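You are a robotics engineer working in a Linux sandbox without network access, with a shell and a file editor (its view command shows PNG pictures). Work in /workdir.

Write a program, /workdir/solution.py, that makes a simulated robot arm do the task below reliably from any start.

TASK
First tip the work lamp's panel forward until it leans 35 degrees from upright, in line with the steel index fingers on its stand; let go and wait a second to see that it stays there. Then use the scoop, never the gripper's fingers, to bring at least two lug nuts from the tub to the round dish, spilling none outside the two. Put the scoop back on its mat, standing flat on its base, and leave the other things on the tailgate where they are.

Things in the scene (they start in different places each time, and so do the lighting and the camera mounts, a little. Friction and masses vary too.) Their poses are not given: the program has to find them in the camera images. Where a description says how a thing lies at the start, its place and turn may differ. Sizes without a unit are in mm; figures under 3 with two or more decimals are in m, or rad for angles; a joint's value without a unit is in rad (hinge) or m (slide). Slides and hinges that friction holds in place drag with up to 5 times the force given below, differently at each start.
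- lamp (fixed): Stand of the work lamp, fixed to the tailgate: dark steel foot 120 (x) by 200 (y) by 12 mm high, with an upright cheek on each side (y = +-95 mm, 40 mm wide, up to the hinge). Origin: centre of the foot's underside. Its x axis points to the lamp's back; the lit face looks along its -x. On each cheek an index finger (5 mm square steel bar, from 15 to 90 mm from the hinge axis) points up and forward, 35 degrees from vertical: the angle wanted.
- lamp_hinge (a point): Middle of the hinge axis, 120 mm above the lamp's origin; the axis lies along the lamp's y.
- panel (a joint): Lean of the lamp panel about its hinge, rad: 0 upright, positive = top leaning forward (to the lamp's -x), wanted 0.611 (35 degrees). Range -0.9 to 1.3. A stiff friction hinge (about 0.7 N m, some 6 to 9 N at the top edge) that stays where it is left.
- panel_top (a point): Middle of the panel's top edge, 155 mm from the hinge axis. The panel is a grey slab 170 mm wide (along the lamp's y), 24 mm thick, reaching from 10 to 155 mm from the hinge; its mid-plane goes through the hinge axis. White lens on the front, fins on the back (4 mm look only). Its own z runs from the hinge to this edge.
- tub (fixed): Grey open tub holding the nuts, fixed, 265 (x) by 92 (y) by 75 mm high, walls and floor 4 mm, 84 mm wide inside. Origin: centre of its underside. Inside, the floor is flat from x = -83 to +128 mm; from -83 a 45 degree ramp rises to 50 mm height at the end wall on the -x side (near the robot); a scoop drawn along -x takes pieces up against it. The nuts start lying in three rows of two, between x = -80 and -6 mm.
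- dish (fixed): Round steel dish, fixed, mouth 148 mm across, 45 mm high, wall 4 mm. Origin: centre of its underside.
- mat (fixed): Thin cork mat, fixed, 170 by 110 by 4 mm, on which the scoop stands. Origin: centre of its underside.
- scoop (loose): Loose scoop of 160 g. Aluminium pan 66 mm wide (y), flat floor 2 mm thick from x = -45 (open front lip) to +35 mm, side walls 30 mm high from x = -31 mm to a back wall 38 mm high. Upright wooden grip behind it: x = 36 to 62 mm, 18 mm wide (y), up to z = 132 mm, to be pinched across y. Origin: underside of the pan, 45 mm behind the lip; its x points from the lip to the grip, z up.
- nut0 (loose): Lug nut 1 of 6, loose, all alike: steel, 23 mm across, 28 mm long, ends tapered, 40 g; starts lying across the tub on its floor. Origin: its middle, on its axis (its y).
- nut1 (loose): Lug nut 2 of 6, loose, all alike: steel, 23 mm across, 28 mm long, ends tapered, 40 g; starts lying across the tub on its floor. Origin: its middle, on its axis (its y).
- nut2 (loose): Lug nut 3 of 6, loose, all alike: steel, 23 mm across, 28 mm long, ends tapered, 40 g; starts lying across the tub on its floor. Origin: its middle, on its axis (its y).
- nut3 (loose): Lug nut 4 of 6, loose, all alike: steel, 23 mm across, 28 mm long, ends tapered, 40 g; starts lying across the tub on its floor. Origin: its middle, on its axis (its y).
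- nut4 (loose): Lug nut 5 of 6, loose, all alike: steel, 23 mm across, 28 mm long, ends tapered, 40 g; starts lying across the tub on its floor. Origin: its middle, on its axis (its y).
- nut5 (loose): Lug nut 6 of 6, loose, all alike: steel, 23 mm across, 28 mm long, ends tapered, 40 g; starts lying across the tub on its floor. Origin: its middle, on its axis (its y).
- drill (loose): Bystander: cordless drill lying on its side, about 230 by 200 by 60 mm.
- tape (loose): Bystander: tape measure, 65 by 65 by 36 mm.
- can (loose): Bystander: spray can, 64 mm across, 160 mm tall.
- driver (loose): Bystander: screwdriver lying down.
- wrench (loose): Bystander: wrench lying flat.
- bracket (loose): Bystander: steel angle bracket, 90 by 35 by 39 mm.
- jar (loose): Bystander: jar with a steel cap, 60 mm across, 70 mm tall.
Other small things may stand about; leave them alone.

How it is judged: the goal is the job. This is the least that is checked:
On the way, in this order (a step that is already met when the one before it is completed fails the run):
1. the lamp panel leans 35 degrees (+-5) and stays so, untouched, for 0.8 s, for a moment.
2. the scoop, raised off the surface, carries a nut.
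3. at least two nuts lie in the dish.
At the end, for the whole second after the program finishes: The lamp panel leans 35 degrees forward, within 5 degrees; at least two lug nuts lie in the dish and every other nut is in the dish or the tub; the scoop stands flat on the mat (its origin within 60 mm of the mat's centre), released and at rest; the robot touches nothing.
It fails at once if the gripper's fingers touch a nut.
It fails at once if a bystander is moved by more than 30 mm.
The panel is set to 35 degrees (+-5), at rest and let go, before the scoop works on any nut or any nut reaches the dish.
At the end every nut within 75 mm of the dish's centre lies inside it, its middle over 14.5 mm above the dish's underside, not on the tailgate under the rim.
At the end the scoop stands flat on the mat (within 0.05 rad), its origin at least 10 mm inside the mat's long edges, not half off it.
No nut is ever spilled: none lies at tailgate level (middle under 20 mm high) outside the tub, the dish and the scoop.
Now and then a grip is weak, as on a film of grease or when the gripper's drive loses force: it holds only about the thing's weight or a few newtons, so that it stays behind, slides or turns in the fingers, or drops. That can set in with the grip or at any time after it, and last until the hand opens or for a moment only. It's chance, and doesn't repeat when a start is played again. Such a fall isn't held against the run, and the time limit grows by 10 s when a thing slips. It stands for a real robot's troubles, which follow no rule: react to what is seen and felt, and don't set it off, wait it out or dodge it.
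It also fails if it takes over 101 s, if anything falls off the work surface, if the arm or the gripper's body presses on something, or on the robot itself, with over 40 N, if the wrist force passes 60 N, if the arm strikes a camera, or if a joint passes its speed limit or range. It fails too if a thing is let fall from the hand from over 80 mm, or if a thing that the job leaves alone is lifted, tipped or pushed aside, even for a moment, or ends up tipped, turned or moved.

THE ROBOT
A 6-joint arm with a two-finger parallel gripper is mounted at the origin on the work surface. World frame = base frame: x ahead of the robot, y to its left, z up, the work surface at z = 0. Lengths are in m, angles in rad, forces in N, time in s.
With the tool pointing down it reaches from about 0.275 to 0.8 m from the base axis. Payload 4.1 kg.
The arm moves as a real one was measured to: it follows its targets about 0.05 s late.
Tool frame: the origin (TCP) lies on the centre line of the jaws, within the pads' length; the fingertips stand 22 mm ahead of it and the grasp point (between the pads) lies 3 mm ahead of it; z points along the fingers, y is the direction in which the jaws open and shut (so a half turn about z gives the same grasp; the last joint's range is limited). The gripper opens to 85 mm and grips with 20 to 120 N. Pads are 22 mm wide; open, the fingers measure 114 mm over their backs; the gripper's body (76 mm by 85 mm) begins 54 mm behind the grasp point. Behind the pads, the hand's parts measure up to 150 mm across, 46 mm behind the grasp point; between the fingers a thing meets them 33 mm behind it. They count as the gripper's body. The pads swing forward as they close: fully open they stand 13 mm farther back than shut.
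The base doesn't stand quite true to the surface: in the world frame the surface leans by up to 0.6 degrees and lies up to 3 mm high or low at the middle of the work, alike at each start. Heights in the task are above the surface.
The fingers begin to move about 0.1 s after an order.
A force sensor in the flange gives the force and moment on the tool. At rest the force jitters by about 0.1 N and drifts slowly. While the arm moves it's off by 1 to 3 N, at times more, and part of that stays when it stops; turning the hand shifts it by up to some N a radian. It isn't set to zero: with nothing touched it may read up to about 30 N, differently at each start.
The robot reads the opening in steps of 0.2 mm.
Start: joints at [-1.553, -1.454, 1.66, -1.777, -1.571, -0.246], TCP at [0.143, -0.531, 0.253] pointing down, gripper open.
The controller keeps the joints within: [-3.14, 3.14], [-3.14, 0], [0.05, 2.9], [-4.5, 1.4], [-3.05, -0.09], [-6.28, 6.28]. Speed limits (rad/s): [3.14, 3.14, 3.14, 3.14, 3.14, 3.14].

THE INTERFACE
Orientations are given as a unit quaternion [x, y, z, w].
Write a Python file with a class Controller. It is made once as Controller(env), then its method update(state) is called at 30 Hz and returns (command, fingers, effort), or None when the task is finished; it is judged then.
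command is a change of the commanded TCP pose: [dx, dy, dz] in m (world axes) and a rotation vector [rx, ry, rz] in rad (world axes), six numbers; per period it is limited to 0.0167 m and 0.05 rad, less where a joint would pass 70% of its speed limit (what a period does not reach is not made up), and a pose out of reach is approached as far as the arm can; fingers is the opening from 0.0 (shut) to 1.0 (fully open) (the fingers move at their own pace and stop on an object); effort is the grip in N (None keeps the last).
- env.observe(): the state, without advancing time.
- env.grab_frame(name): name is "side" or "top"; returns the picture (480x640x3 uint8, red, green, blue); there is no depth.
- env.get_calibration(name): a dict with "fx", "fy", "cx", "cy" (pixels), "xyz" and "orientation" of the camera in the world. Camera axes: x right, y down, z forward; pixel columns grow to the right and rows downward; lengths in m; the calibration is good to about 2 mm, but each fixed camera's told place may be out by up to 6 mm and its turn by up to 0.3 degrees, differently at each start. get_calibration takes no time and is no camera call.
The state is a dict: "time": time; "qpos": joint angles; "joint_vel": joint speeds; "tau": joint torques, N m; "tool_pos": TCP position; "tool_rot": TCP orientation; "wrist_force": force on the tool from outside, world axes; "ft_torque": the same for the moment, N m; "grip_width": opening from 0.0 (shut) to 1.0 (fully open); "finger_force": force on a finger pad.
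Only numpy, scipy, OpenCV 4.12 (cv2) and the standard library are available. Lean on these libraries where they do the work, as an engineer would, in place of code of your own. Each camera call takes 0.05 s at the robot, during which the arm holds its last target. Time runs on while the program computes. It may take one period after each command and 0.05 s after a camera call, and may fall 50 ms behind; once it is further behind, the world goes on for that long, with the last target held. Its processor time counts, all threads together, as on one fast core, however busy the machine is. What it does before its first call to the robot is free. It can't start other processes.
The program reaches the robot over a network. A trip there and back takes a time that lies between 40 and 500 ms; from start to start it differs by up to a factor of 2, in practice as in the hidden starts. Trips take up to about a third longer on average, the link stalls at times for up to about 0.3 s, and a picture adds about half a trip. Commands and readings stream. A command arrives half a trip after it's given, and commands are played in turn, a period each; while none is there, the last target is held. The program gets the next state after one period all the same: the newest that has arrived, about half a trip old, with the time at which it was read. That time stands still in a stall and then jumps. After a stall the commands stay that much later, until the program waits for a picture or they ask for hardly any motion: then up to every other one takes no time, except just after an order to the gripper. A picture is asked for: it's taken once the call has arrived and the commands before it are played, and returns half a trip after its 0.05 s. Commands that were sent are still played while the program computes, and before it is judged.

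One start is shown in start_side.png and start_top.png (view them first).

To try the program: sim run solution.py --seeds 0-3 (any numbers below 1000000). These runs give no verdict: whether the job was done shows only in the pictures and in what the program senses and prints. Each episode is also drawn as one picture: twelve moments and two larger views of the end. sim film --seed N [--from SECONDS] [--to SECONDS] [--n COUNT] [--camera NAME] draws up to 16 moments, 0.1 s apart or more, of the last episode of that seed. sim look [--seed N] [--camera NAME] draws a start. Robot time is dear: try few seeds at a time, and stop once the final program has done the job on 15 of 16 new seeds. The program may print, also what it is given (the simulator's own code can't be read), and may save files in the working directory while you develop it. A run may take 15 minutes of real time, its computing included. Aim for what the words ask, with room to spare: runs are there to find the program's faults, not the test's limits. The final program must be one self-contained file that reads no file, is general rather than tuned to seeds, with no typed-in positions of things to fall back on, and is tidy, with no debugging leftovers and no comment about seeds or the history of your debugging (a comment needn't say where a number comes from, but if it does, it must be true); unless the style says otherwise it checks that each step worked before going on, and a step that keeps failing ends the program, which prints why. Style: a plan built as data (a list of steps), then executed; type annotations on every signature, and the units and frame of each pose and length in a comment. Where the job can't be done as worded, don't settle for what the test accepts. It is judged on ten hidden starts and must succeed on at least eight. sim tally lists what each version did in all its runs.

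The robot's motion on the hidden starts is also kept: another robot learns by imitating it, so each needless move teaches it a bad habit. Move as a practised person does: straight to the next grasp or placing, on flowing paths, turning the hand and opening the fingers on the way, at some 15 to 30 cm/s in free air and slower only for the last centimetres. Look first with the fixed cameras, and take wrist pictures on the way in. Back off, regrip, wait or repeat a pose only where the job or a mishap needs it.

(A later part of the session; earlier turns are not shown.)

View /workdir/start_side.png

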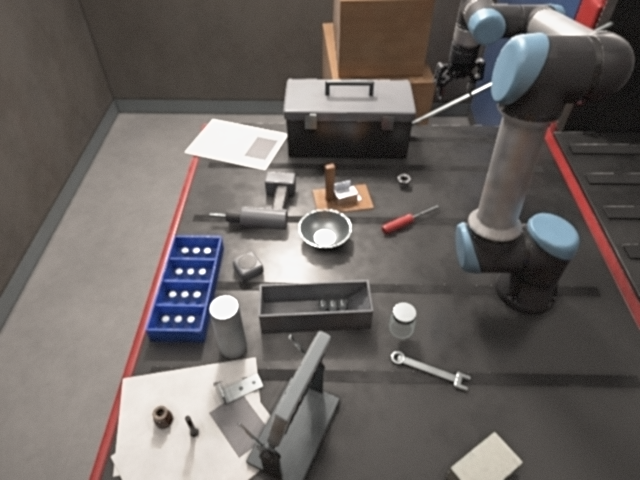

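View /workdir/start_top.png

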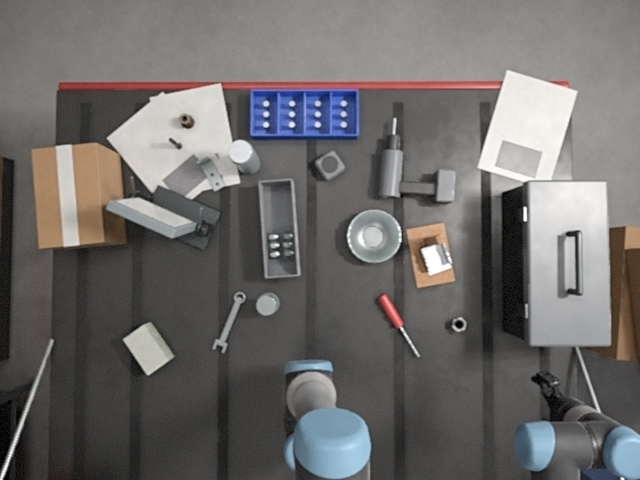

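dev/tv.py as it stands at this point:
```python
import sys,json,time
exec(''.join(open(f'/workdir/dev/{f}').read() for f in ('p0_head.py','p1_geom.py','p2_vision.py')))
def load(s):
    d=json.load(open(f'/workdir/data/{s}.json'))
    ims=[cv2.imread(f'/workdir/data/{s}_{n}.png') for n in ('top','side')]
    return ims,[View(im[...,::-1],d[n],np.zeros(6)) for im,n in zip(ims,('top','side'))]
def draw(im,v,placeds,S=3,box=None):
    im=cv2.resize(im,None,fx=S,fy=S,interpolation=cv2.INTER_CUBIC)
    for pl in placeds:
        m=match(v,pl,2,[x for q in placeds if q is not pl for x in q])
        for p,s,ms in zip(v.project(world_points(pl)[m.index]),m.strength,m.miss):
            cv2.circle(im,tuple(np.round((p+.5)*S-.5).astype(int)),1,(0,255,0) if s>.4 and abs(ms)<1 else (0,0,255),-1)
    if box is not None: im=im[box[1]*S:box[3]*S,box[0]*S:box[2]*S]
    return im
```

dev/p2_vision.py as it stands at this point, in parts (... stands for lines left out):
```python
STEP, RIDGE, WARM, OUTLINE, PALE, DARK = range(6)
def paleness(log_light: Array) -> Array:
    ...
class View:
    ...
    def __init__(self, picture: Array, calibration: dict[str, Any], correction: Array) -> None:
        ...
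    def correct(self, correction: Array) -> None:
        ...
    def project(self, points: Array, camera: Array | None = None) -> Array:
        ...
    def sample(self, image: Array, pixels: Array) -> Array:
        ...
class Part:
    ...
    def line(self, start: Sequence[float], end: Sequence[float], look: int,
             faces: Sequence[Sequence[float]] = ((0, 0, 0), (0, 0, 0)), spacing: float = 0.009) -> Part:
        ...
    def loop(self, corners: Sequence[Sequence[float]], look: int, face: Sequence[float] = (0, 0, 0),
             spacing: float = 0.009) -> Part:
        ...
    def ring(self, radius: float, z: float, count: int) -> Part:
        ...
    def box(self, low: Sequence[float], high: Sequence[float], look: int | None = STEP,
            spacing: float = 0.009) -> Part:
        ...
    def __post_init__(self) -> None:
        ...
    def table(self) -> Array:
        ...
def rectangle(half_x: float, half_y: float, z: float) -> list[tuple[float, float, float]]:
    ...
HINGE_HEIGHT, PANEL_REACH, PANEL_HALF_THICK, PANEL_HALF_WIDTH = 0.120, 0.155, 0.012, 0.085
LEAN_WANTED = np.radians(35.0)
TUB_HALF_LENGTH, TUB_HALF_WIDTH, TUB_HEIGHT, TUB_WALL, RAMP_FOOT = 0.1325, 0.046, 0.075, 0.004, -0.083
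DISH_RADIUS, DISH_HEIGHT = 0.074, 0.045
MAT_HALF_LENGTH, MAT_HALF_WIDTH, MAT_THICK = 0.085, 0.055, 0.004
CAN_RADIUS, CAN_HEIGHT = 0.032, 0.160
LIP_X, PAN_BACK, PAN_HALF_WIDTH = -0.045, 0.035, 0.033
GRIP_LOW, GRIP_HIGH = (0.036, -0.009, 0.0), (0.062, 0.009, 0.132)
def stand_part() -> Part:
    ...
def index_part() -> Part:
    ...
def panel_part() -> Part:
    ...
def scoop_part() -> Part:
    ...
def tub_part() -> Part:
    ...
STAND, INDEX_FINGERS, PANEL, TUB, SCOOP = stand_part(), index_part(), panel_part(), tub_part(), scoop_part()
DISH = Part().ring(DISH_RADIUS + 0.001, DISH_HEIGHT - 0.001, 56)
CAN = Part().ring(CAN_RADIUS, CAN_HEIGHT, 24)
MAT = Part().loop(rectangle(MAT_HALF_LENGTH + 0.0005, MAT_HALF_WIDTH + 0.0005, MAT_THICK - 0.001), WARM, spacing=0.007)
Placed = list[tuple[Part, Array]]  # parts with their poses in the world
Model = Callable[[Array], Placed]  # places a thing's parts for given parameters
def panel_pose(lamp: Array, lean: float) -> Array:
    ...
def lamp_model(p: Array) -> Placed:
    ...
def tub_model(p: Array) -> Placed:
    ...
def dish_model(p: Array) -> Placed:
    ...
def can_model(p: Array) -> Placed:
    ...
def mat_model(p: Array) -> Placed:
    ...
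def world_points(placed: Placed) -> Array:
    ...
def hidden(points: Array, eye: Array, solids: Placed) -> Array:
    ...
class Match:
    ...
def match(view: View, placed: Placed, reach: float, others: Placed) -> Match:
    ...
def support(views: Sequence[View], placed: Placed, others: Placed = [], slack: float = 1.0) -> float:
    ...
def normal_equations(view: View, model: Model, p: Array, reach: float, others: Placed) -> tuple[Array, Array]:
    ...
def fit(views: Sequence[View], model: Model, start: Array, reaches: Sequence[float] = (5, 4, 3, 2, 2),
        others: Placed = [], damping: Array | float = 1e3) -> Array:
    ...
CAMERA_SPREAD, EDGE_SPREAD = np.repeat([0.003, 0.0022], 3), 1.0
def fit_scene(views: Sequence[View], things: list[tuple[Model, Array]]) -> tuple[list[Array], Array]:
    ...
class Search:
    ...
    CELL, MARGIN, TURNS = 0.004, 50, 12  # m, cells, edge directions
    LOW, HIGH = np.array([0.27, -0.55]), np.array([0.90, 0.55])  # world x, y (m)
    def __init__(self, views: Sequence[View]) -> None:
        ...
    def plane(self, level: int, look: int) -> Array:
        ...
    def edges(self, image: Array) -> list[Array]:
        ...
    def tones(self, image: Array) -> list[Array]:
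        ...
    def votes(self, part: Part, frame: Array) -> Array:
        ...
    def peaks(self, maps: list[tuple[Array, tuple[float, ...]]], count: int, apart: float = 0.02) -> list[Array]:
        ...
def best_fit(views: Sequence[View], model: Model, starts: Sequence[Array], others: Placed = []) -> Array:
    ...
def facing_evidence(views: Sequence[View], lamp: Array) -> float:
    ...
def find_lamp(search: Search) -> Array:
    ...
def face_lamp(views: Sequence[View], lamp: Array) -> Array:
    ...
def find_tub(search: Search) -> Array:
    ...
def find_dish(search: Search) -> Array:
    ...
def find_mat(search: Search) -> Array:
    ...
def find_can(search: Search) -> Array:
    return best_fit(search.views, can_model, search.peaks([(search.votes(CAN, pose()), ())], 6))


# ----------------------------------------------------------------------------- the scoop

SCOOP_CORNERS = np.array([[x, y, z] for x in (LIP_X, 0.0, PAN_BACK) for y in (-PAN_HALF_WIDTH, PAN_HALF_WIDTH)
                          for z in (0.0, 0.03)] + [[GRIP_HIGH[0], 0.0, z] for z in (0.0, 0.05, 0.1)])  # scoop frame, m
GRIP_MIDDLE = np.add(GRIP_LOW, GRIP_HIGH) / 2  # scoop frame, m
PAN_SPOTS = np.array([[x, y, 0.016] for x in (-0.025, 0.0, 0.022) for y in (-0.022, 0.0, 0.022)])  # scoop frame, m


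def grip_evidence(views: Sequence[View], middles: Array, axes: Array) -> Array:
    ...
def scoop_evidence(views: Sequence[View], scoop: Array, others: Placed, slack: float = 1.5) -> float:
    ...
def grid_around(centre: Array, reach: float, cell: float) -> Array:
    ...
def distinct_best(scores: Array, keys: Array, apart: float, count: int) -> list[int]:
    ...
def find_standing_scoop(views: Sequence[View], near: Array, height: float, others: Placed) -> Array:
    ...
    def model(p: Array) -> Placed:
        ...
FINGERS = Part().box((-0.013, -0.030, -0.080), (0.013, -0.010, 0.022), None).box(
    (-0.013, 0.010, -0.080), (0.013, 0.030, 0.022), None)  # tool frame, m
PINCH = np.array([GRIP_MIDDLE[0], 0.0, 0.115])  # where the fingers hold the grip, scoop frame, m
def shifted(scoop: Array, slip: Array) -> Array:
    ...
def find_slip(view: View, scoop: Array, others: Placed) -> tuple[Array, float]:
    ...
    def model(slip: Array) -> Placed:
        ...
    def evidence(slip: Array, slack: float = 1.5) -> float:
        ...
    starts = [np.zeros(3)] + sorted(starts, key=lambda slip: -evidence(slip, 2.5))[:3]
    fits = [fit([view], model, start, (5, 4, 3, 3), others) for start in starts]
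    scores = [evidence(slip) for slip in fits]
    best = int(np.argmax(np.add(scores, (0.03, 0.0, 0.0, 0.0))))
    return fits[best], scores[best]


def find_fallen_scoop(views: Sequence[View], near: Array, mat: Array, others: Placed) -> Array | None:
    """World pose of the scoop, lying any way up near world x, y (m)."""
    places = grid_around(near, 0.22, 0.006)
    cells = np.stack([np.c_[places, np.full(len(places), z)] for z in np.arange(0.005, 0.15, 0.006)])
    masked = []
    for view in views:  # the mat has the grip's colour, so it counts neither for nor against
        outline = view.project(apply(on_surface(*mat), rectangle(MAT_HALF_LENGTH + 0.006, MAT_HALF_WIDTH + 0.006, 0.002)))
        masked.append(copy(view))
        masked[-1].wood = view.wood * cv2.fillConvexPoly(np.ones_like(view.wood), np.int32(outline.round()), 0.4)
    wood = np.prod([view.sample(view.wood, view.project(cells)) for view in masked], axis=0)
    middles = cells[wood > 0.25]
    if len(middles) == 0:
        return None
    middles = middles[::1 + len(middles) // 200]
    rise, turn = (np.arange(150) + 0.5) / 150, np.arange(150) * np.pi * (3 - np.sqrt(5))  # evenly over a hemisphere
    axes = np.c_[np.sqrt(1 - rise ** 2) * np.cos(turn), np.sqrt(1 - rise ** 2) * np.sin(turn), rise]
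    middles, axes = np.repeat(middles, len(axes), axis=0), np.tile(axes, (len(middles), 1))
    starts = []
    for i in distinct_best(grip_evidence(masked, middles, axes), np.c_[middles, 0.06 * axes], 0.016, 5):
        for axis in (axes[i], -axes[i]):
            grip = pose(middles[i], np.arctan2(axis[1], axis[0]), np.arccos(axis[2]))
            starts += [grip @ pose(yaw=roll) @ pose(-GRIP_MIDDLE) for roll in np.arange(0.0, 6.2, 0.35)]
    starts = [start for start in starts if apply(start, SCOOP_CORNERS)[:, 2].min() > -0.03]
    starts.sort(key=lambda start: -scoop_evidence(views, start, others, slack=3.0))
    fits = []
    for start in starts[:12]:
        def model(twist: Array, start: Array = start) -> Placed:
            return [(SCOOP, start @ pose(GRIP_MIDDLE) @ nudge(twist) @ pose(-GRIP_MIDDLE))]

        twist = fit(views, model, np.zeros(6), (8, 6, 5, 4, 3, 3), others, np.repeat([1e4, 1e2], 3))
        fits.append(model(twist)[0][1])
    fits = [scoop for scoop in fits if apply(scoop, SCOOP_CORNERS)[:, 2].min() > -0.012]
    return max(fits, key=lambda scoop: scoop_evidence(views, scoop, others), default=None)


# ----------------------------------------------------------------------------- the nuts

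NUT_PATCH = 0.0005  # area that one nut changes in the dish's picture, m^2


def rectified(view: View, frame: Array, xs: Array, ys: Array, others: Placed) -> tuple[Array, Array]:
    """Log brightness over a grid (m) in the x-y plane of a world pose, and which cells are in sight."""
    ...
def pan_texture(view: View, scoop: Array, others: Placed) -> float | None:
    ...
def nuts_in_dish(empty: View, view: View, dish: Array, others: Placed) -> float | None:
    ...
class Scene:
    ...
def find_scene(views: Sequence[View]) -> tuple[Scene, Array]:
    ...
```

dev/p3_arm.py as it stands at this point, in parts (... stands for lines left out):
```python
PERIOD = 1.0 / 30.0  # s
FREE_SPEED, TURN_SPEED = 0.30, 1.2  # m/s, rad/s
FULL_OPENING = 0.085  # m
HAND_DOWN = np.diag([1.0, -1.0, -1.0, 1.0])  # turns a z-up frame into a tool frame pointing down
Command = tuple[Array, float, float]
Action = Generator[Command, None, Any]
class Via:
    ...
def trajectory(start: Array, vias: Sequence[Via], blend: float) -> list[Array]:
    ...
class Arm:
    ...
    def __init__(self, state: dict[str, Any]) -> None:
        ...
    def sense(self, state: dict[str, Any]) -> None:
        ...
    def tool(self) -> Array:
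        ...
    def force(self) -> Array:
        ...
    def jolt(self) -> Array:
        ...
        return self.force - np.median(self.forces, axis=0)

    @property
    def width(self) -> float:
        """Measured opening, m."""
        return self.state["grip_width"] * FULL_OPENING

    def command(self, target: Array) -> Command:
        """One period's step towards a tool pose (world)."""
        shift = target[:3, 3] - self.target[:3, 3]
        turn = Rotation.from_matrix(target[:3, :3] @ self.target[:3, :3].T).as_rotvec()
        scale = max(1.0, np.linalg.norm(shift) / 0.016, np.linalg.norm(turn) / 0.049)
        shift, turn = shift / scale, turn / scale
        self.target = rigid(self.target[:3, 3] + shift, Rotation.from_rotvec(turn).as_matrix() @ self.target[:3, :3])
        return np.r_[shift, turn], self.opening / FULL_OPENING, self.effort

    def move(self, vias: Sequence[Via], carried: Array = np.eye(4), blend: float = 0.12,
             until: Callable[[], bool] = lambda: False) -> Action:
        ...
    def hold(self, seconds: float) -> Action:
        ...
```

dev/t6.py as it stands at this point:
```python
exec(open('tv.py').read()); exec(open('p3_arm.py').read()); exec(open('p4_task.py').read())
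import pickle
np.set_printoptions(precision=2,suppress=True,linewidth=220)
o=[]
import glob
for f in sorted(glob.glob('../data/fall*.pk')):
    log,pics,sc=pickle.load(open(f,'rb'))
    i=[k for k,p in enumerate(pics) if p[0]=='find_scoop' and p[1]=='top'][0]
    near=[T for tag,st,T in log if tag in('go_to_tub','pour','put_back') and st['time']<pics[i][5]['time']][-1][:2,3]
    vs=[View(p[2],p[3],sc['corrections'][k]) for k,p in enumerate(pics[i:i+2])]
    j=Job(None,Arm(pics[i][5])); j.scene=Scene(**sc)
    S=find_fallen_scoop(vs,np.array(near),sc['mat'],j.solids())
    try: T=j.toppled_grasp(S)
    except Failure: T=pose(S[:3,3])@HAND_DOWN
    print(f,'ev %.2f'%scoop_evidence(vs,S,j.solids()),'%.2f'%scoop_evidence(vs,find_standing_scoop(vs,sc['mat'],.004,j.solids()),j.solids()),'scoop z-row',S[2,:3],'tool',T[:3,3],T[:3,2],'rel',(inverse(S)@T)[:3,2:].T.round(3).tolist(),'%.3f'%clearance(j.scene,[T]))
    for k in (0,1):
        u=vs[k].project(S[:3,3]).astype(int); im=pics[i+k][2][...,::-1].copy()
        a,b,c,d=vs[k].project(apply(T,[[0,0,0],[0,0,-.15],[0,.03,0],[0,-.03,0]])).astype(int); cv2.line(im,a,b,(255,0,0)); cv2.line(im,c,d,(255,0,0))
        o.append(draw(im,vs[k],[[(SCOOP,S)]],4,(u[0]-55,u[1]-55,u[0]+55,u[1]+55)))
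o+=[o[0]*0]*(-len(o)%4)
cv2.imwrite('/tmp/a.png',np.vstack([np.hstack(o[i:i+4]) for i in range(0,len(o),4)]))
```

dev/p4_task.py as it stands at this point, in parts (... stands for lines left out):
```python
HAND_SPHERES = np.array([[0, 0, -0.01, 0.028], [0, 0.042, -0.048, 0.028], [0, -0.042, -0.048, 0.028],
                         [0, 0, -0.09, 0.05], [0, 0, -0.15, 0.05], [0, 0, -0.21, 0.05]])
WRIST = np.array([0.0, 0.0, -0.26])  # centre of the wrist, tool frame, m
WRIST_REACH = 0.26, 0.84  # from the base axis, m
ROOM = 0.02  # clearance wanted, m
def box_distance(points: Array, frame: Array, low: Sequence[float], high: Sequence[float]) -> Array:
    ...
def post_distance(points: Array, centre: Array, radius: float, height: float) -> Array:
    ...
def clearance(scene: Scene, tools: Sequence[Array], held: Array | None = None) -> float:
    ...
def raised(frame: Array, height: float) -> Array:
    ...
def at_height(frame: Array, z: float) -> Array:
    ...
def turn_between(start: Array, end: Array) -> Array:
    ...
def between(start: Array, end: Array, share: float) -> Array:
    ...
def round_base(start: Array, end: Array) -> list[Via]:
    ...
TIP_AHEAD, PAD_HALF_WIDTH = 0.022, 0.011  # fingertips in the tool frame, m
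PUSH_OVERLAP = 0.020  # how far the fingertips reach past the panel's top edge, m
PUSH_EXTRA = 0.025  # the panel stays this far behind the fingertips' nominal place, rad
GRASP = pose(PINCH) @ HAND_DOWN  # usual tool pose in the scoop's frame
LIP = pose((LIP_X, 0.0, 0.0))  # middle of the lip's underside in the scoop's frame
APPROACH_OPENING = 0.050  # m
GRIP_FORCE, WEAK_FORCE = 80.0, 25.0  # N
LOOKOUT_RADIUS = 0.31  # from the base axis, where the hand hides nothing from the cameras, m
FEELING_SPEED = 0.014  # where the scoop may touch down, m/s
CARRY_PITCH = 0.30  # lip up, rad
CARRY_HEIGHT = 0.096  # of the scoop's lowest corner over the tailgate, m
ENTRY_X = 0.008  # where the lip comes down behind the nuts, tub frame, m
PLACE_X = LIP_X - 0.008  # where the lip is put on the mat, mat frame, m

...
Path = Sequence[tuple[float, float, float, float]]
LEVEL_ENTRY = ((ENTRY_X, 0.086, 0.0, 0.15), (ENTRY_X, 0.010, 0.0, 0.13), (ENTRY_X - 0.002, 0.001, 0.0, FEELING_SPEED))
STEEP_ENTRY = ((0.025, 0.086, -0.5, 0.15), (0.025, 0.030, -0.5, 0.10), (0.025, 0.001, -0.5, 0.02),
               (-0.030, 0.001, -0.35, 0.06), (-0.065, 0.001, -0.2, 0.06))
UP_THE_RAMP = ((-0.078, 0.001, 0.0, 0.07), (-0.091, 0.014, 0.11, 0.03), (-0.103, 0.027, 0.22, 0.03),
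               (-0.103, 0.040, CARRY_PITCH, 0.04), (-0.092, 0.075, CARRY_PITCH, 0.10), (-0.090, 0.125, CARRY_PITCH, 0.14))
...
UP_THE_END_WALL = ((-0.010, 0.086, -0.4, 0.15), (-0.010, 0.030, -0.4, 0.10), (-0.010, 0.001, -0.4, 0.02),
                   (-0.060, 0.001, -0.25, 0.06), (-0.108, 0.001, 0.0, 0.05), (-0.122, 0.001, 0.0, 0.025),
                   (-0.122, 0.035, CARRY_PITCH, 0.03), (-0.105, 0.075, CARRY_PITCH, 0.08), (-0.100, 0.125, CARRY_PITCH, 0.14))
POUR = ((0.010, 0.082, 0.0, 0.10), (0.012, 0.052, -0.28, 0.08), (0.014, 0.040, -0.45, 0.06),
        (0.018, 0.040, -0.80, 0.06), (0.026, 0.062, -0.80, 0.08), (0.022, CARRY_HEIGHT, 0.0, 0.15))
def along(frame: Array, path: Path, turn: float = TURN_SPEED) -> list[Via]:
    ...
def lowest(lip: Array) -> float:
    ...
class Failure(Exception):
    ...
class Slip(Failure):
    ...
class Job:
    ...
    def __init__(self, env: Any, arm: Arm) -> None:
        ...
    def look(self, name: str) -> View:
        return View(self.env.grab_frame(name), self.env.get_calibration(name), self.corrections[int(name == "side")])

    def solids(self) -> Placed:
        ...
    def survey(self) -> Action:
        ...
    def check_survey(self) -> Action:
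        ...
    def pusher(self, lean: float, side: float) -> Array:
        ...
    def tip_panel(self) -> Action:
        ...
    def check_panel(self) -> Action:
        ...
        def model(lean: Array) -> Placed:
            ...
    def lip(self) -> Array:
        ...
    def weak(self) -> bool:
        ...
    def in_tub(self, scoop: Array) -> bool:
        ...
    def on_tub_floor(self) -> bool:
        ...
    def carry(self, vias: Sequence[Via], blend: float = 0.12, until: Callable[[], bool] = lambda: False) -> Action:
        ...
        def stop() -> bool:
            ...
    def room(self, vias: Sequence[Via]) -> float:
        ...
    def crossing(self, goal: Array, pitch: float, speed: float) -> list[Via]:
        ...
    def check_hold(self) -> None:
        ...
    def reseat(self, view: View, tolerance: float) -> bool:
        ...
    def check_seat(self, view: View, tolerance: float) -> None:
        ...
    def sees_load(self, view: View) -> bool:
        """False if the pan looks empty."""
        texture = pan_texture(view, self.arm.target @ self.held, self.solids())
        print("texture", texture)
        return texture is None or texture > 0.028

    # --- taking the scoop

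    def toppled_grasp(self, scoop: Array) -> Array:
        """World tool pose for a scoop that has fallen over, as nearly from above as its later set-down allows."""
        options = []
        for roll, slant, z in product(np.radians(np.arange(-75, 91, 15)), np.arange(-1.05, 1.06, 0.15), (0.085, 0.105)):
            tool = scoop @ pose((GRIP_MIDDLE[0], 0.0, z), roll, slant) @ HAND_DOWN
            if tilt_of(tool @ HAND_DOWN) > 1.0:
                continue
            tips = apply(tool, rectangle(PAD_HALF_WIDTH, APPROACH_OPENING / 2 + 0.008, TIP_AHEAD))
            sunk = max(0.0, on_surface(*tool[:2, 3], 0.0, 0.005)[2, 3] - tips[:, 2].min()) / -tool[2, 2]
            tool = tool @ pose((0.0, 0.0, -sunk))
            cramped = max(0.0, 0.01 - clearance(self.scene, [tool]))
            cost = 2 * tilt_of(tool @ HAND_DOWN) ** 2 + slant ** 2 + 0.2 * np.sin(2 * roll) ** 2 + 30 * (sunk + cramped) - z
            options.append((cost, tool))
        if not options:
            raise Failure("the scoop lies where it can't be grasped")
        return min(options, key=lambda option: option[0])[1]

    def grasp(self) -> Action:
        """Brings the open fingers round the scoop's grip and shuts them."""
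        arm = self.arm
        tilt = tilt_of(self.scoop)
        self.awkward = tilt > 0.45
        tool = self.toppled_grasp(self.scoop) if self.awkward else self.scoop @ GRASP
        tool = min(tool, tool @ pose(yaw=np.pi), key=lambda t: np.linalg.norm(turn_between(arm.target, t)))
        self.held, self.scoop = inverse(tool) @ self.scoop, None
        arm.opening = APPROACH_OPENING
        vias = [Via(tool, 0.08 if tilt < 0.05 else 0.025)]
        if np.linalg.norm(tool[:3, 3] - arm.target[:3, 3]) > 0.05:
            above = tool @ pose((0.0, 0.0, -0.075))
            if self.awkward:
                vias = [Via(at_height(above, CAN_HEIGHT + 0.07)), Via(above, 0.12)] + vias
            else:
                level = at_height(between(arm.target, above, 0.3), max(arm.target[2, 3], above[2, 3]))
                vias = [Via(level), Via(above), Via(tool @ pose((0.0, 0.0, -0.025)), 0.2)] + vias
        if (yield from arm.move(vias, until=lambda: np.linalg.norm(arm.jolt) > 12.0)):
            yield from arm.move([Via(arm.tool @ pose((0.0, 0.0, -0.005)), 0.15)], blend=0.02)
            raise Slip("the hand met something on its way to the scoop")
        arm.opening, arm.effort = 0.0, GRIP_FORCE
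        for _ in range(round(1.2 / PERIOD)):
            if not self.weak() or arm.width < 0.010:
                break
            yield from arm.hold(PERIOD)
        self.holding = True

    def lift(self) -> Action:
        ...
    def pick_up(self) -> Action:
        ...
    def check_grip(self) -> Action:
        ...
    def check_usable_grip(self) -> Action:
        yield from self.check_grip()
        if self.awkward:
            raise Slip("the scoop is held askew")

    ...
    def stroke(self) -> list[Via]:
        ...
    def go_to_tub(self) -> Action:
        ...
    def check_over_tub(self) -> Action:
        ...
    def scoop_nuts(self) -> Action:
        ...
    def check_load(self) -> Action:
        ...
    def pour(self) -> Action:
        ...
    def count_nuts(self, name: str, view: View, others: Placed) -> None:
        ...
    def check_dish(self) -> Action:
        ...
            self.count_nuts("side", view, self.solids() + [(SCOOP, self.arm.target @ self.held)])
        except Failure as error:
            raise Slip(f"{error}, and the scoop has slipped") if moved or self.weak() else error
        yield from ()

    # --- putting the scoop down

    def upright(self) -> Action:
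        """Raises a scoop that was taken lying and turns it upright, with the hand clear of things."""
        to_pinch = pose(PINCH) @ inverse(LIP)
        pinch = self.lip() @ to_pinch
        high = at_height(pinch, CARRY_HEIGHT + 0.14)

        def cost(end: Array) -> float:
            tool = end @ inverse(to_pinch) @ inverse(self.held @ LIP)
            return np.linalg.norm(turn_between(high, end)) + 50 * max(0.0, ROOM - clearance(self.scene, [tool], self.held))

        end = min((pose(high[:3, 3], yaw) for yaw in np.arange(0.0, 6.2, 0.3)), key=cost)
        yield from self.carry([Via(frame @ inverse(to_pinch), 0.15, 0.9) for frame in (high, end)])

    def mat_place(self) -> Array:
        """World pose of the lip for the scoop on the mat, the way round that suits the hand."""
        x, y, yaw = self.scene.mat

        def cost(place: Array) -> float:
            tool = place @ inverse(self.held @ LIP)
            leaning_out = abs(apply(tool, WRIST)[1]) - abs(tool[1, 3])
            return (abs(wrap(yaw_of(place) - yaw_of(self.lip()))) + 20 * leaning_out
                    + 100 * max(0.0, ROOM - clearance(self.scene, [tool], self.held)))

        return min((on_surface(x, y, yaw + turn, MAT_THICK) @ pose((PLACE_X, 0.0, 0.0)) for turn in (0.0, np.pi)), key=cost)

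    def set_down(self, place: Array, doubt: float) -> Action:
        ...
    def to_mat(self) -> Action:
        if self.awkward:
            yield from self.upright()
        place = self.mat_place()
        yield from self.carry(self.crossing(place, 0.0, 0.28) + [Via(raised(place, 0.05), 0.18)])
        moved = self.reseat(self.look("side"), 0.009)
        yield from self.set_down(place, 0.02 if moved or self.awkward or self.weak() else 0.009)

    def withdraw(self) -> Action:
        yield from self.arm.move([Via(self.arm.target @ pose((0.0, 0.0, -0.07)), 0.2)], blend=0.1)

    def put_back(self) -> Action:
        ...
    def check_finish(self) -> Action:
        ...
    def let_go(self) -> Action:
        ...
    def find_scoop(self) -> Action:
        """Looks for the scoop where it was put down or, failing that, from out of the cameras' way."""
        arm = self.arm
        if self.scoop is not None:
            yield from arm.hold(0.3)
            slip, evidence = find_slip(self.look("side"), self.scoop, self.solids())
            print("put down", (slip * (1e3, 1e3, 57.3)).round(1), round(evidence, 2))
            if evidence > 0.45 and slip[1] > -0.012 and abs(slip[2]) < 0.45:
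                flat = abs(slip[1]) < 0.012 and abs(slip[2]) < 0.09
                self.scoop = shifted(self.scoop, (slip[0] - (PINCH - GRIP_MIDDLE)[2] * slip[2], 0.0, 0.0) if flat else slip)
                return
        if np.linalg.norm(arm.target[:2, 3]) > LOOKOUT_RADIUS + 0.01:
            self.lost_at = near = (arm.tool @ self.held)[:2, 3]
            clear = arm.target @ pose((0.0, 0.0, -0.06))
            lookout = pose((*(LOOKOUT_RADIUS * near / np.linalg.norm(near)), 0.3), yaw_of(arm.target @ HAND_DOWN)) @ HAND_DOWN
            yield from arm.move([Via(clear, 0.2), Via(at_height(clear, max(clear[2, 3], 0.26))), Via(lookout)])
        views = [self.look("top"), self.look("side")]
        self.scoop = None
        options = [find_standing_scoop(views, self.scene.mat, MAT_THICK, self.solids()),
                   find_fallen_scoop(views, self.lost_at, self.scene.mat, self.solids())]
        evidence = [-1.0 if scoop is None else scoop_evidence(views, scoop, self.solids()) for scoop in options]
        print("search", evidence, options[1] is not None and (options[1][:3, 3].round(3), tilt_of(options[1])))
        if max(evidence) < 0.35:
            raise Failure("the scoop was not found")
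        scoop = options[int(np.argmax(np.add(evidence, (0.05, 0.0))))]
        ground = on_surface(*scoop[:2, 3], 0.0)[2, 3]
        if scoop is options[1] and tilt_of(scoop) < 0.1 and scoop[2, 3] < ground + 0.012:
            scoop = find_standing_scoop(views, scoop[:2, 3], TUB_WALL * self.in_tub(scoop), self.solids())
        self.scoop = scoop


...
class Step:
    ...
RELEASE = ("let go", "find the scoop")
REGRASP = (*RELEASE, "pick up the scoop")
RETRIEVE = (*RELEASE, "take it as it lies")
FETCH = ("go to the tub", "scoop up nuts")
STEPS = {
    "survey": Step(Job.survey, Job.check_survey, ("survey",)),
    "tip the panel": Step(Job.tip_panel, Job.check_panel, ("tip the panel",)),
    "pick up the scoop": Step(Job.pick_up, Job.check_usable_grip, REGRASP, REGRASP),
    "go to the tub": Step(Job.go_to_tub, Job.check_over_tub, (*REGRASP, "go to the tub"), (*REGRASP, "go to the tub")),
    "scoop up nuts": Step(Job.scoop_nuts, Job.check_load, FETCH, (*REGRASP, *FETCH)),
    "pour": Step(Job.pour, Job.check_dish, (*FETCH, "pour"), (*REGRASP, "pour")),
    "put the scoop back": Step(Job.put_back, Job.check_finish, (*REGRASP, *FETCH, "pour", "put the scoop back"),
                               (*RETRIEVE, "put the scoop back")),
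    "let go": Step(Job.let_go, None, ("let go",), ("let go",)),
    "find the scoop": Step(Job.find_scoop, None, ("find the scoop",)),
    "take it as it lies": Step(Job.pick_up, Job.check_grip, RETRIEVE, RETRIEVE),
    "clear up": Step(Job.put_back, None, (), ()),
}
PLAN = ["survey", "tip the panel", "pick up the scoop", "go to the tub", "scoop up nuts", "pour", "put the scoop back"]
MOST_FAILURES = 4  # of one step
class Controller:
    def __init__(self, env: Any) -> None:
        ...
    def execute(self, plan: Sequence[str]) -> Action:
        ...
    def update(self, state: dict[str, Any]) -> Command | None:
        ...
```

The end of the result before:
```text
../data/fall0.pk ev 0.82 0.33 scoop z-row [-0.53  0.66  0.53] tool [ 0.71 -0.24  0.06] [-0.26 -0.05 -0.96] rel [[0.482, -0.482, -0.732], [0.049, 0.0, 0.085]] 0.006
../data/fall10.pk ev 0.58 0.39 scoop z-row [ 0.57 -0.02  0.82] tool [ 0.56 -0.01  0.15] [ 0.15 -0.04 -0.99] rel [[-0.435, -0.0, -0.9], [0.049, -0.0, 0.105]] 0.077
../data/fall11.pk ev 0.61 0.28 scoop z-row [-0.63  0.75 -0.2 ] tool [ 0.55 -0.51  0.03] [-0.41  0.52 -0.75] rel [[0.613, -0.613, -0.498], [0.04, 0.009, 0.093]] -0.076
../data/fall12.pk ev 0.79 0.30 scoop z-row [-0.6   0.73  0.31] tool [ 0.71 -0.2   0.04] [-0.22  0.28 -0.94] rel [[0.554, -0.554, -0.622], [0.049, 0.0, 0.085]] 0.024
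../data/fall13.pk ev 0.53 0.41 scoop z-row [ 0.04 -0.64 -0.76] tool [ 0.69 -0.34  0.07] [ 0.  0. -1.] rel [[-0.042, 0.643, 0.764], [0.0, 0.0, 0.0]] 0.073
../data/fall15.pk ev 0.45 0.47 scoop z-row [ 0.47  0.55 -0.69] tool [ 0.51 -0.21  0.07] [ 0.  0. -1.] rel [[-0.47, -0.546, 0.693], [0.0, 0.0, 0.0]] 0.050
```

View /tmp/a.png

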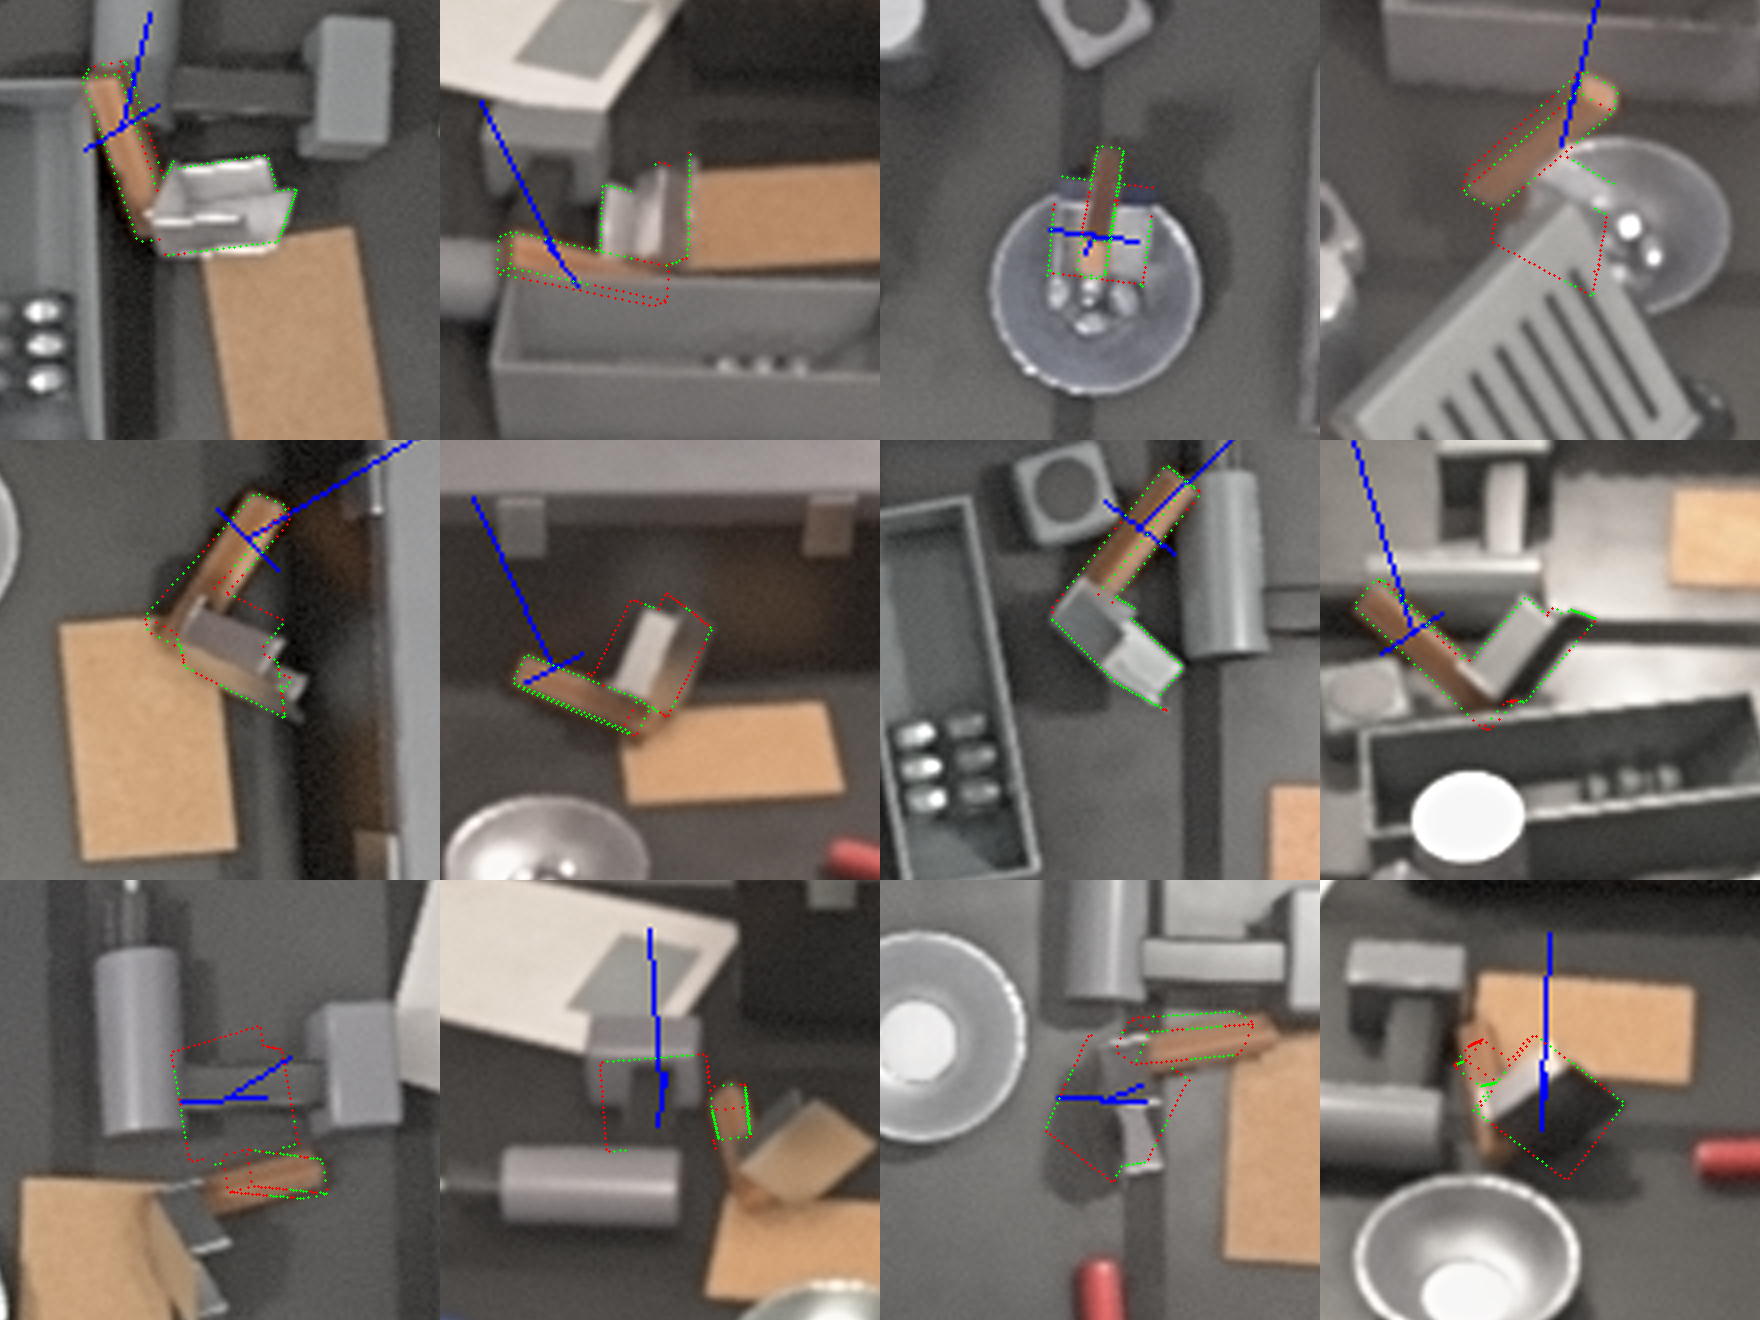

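```bash
cd /workdir/dev; python3 - <<'E'
def R(a,b):
    global s
    assert a in s,a
    s=s.replace(a,b)
def B(a,b,new):
    global s
    i=s.index(a); j=s.index(b,i); s=s[:i]+new+s[j:]
s=open('p2_vision.py').read()
B("def find_fallen_scoop","# ----------------------------------------------------------------------------- the nuts",'''def find_grips(views: Sequence[View], near: Array, mat: Array) -> list[tuple[Array, Array]]:
    """Likely middles (world, m) and axes of the scoop's grip, lying any way near world x, y (m)."""
    masked = [copy(view) for view in views]
    for view in masked:  # the mat has the grip's colour, so it counts for less
        outline = view.project(apply(on_surface(*mat), rectangle(MAT_HALF_LENGTH + 0.006, MAT_HALF_WIDTH + 0.006, 0.002)))
        view.wood = view.wood * cv2.fillConvexPoly(np.ones_like(view.wood), np.int32(outline.round()), 0.4)
    places = grid_around(near, 0.24, 0.006)
    cells = np.stack([np.c_[places, np.full(len(places), z)] for z in np.arange(0.005, 0.15, 0.006)])
    cells = cells[np.prod([view.sample(view.wood, view.project(cells)) for view in masked], axis=0) > 0.25]
    if len(cells) == 0:
        return []
    random = np.random.default_rng(0)
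    middles, axes = random.choice(cells, 30000), Rotation.random(30000, random).apply(UP)
    for spread in (0.008, 0.004, None):
        axes *= np.sign(axes[:, 2:]) / np.linalg.norm(axes, axis=1, keepdims=True)
        best = distinct_best(grip_evidence(masked, middles, axes), np.c_[middles, 0.06 * axes], 0.018, 12 if spread else 6)
        middles, axes = middles[best], axes[best]
        if spread:
            middles = random.normal(np.repeat(middles, 400, axis=0), spread)
            axes = random.normal(np.repeat(axes, 400, axis=0), spread / 0.06)
    return list(zip(middles, axes))


def novelty(views: Sequence[View], earlier: Sequence[View], scoop: Array) -> float:
    """Share (0 to 1) of the pan's place in the pictures that has changed since the earlier ones."""
    spots = apply(scoop, PAN_SPOTS)[None]
    now, before = (np.log([view.sample(view.light, view.project(spots)) for view in group]) for group in (views, earlier))
    return float(np.minimum(np.abs(now - before) / 0.2, 1.0).mean())


def find_fallen_scoop(views: Sequence[View], earlier: Sequence[View], near: Array, mat: Array, others: Placed) -> Array | None:
    """World pose of the scoop, lying any way up near world x, y (m)."""
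    def score(scoop: Array, slack: float = 1.5) -> float:
        gap = apply(scoop, SCOOP_CORNERS)[:, 2].min()
        return (support(views, [(SCOOP, scoop)], others, slack) + 0.3 * novelty(views, earlier, scoop)
                - 10 * max(0.0, -0.008 - gap))

    def refine(start: Array) -> Array:
        def model(twist: Array) -> Placed:
            return [(SCOOP, start @ pose(GRIP_MIDDLE) @ nudge(twist) @ pose(-GRIP_MIDDLE))]

        return model(fit(views, model, np.zeros(6), (8, 6, 5, 4, 3), others, np.repeat([1e4, 1e2], 3)))[0][1]

    starts = []
    for (middle, axis), end, roll in product(find_grips(views, near, mat), (1, -1), np.arange(0.0, 6.2, 0.35)):
        grip = pose(middle, np.arctan2(end * axis[1], end * axis[0]), np.arccos(end * axis[2]))
        starts.append(grip @ pose(yaw=roll) @ pose(-GRIP_MIDDLE))
    starts = [start for start in starts if apply(start, SCOOP_CORNERS)[:, 2].min() > -0.035]
    if not starts:
        return None
    fits = sorted(map(refine, sorted(starts, key=lambda start: -score(start, 3.0))[:12]), key=score)
    jogs = np.vstack([np.eye(6), -np.eye(6)]) * np.repeat([0.012, 0.2], 3)
    fits += [refine(best @ pose(GRIP_MIDDLE) @ nudge(jog) @ pose(-GRIP_MIDDLE)) for best in fits[-1:] for jog in jogs]
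    return max(fits, key=score)


''')
R("for z in (0.0, 0.05, 0.1)])","for z in (0.0, 0.065, 0.13)])")
open('p2_vision.py','w').write(s)

s=open('p3_arm.py').read()
R("    def command(",'''    def resync(self, state: dict[str, Any]) -> None:
        """Takes the measured pose as the commanded one if the arm has come to rest somewhere else."""
        self.sense(state)
        offset = inverse(self.target) @ self.tool
        astray = np.linalg.norm(offset[:3, 3]) > 0.004 or Rotation.from_matrix(offset[:3, :3]).magnitude() > 0.02
        if astray and np.abs(state["joint_vel"]).max() < 0.02:
            self.target = self.tool

    def command(''')
open('p3_arm.py','w').write(s)

s=open('p4_task.py').read()
R('''        return View(self.env.grab_frame(name), self.env.get_calibration(name), self.corrections[int(name == "side")])''','''        picture = self.env.grab_frame(name)
        self.arm.resync(self.env.observe())
        return View(picture, self.env.get_calibration(name), self.corrections[int(name == "side")])''')
B("    def toppled_grasp","    def grasp(",'''    def toppled_grasp(self, scoop: Array) -> tuple[Array, Array]:
        """World tool pose for a scoop that has fallen over, and the scoop pose to treat it as having.

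        The hand can lean only so far when it stands the scoop up. Beyond that the scoop is put down
        tilted on its heel and rocks onto its base when let go, so it is treated as already turned.
        """
        options = []
        for roll, slant in product(np.radians(np.arange(-75, 91, 15)), np.arange(-1.5, 1.51, 0.15)):
            tool = scoop @ pose((GRIP_MIDDLE[0], 0.0, 0.095), roll, slant) @ HAND_DOWN
            if tilt_of(tool @ HAND_DOWN) > 0.9:
                continue
            tips = apply(tool, rectangle(PAD_HALF_WIDTH, APPROACH_OPENING / 2 + 0.008, TIP_AHEAD - 0.002))
            sunk = max(0.0, on_surface(*tool[:2, 3], 0.0, 0.004)[2, 3] - tips[:, 2].min()) / -tool[2, 2]
            tool = tool @ pose((0.0, 0.0, -sunk))
            cramped = max(0.0, 0.01 - clearance(self.scene, [tool]))
            cost = 4 * tilt_of(tool @ HAND_DOWN) ** 2 + slant ** 2 + 0.1 * np.sin(2 * roll) ** 2 + 50 * (sunk + cramped)
            options.append((cost, tool, roll, slant))
        if not options:
            raise Failure("the scoop lies where it can't be grasped")
        _, tool, roll, slant = min(options, key=lambda option: option[0])
        heel = pose((GRIP_MIDDLE[0], 0.0, 0.0), roll)
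        return tool, scoop @ heel @ pose(pitch=slant - np.clip(slant, -MOST_SLANT, MOST_SLANT)) @ inverse(heel)

''')
R('''        arm = self.arm
        tilt = tilt_of(self.scoop)
''','''        arm, scoop, self.scoop = self.arm, self.scoop, None
        tilt = tilt_of(scoop)
''')
R("tool = self.toppled_grasp(self.scoop) if self.awkward else self.scoop @ GRASP","tool, scoop = self.toppled_grasp(scoop) if self.awkward else (scoop @ GRASP, scoop)")
R("self.held, self.scoop = inverse(tool) @ self.scoop, None","self.held = inverse(tool) @ scoop")
R("vias = [Via(at_height(above, CAN_HEIGHT + 0.07)), Via(above, 0.12)] + vias","vias = [Via(at_height(above, CAN_HEIGHT + 0.07), turn=0.8), Via(above, 0.12)] + vias")
R("LOOKOUT_RADIUS =","MOST_SLANT = 1.05  # of the hand from the vertical when it stands a toppled scoop up, rad\nLOOKOUT_RADIUS =")
B("    def upright","    def mat_place","")
B("        if self.awkward:\n            yield from self.upright()","        moved = self.reseat(self.look",'''        place = self.mat_place()
        if self.awkward:  # it is raised clear of everything and turned upright on the way
            to_pinch = inverse(LIP) @ pose(PINCH)
            way = [Via(at_height(lip @ to_pinch, 0.25) @ inverse(to_pinch), 0.15, 0.7) for lip in (self.lip(), place)]
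        else:
            way = self.crossing(place, 0.0, 0.28)
        yield from self.carry(way + [Via(raised(place, 0.05), 0.18)])
''')
R("0.02 if moved or self.awkward or self.weak() else 0.009","0.025 if moved or self.awkward or self.weak() else 0.009")
R('''        yield from self.arm.move([Via(self.arm.target @ pose((0.0, 0.0, -0.07)), 0.2)], blend=0.1)''','''        """Draws the open fingers off the grip; slowly if the scoop may still lean on the hand."""
        clear = self.arm.target @ pose((0.0, 0.0, -0.11 if self.awkward else -0.07))
        yield from self.arm.move([Via(clear, 0.06 if self.awkward else 0.2)], blend=0.1)''')
R("find_fallen_scoop(views, self.lost_at","find_fallen_scoop(views, list(self.first_views.values()), self.lost_at")
R('''        if max(evidence) < 0.35:
            raise Failure("the scoop was not found")
        scoop = options[int(np.argmax(np.add(evidence, (0.05, 0.0))))]''','''        if max(evidence) < 0.4:
            raise Failure("the scoop was not found")
        scoop = options[0 if evidence[0] > max(0.48, evidence[1] - 0.05) else int(np.argmax(evidence))]''')
open('p4_task.py','w').write(s)
s=open('t6.py').read()
R("S=find_fallen_scoop(vs,","t=time.process_time();S=find_fallen_scoop(vs,[View(p[2],p[3],sc['corrections'][k]) for k,p in enumerate(pics[:2])],")
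R("T=j.toppled_grasp(S)","T=j.toppled_grasp(S)[0]");R("print(f,","print(f,round(time.process_time()-t,1),")
open('t6.py','w').write(s)
E
python3 t6.py
```

View /tmp/a.png

```text
../data/fall0.pk 2.2 ev 0.82 0.33 scoop z-row [-0.52  0.64  0.56] tool [ 0.72 -0.23  0.07] [-0.23 -0.04 -0.97] rel [[0.482, -0.482, -0.732], [0.049, 0.0, 0.095]] 0.004
../data/fall10.pk 2.3 ev 0.57 0.39 scoop z-row [ 0.56 -0.03  0.83] tool [ 0.56 -0.01  0.14] [ 0.14 -0.04 -0.99] rel [[-0.435, 0.0, -0.9], [0.049, -0.0, 0.095]] 0.080
../data/fall11.pk 2.0 ev 0.74 0.28 scoop z-row [-0.65  0.76 -0.04] tool [ 0.55 -0.51  0.03] [-0.17  0.2  -0.96] rel [[0.69, -0.69, -0.219], [0.04, 0.009, 0.098]] 0.024
../data/fall12.pk 1.9 ev 0.79 0.30 scoop z-row [-0.55  0.78  0.31] tool [ 0.72 -0.2   0.04] [-0.21  0.07 -0.98] rel [[0.434, -0.751, -0.498], [0.049, -0.0, 0.095]] 0.035
../data/fall13.pk 1.7 ev 0.46 0.41 scoop z-row [-0.05  0.92 -0.38] tool [ 0.64 -0.44  0.03] [ 0.12  0.47 -0.87] rel [[0.258, -0.964, -0.071], [0.04, 0.034, 0.098]] 0.014
../data/fall15.pk 1.6 ev 0.48 0.47 scoop z-row [ 0.47  0.52 -0.71] tool [ 0.56 -0.3   0.03] [-0.18  0.74 -0.65] rel [[-0.705, -0.705, -0.071], [0.054, 0.005, 0.095]] 0.025
```

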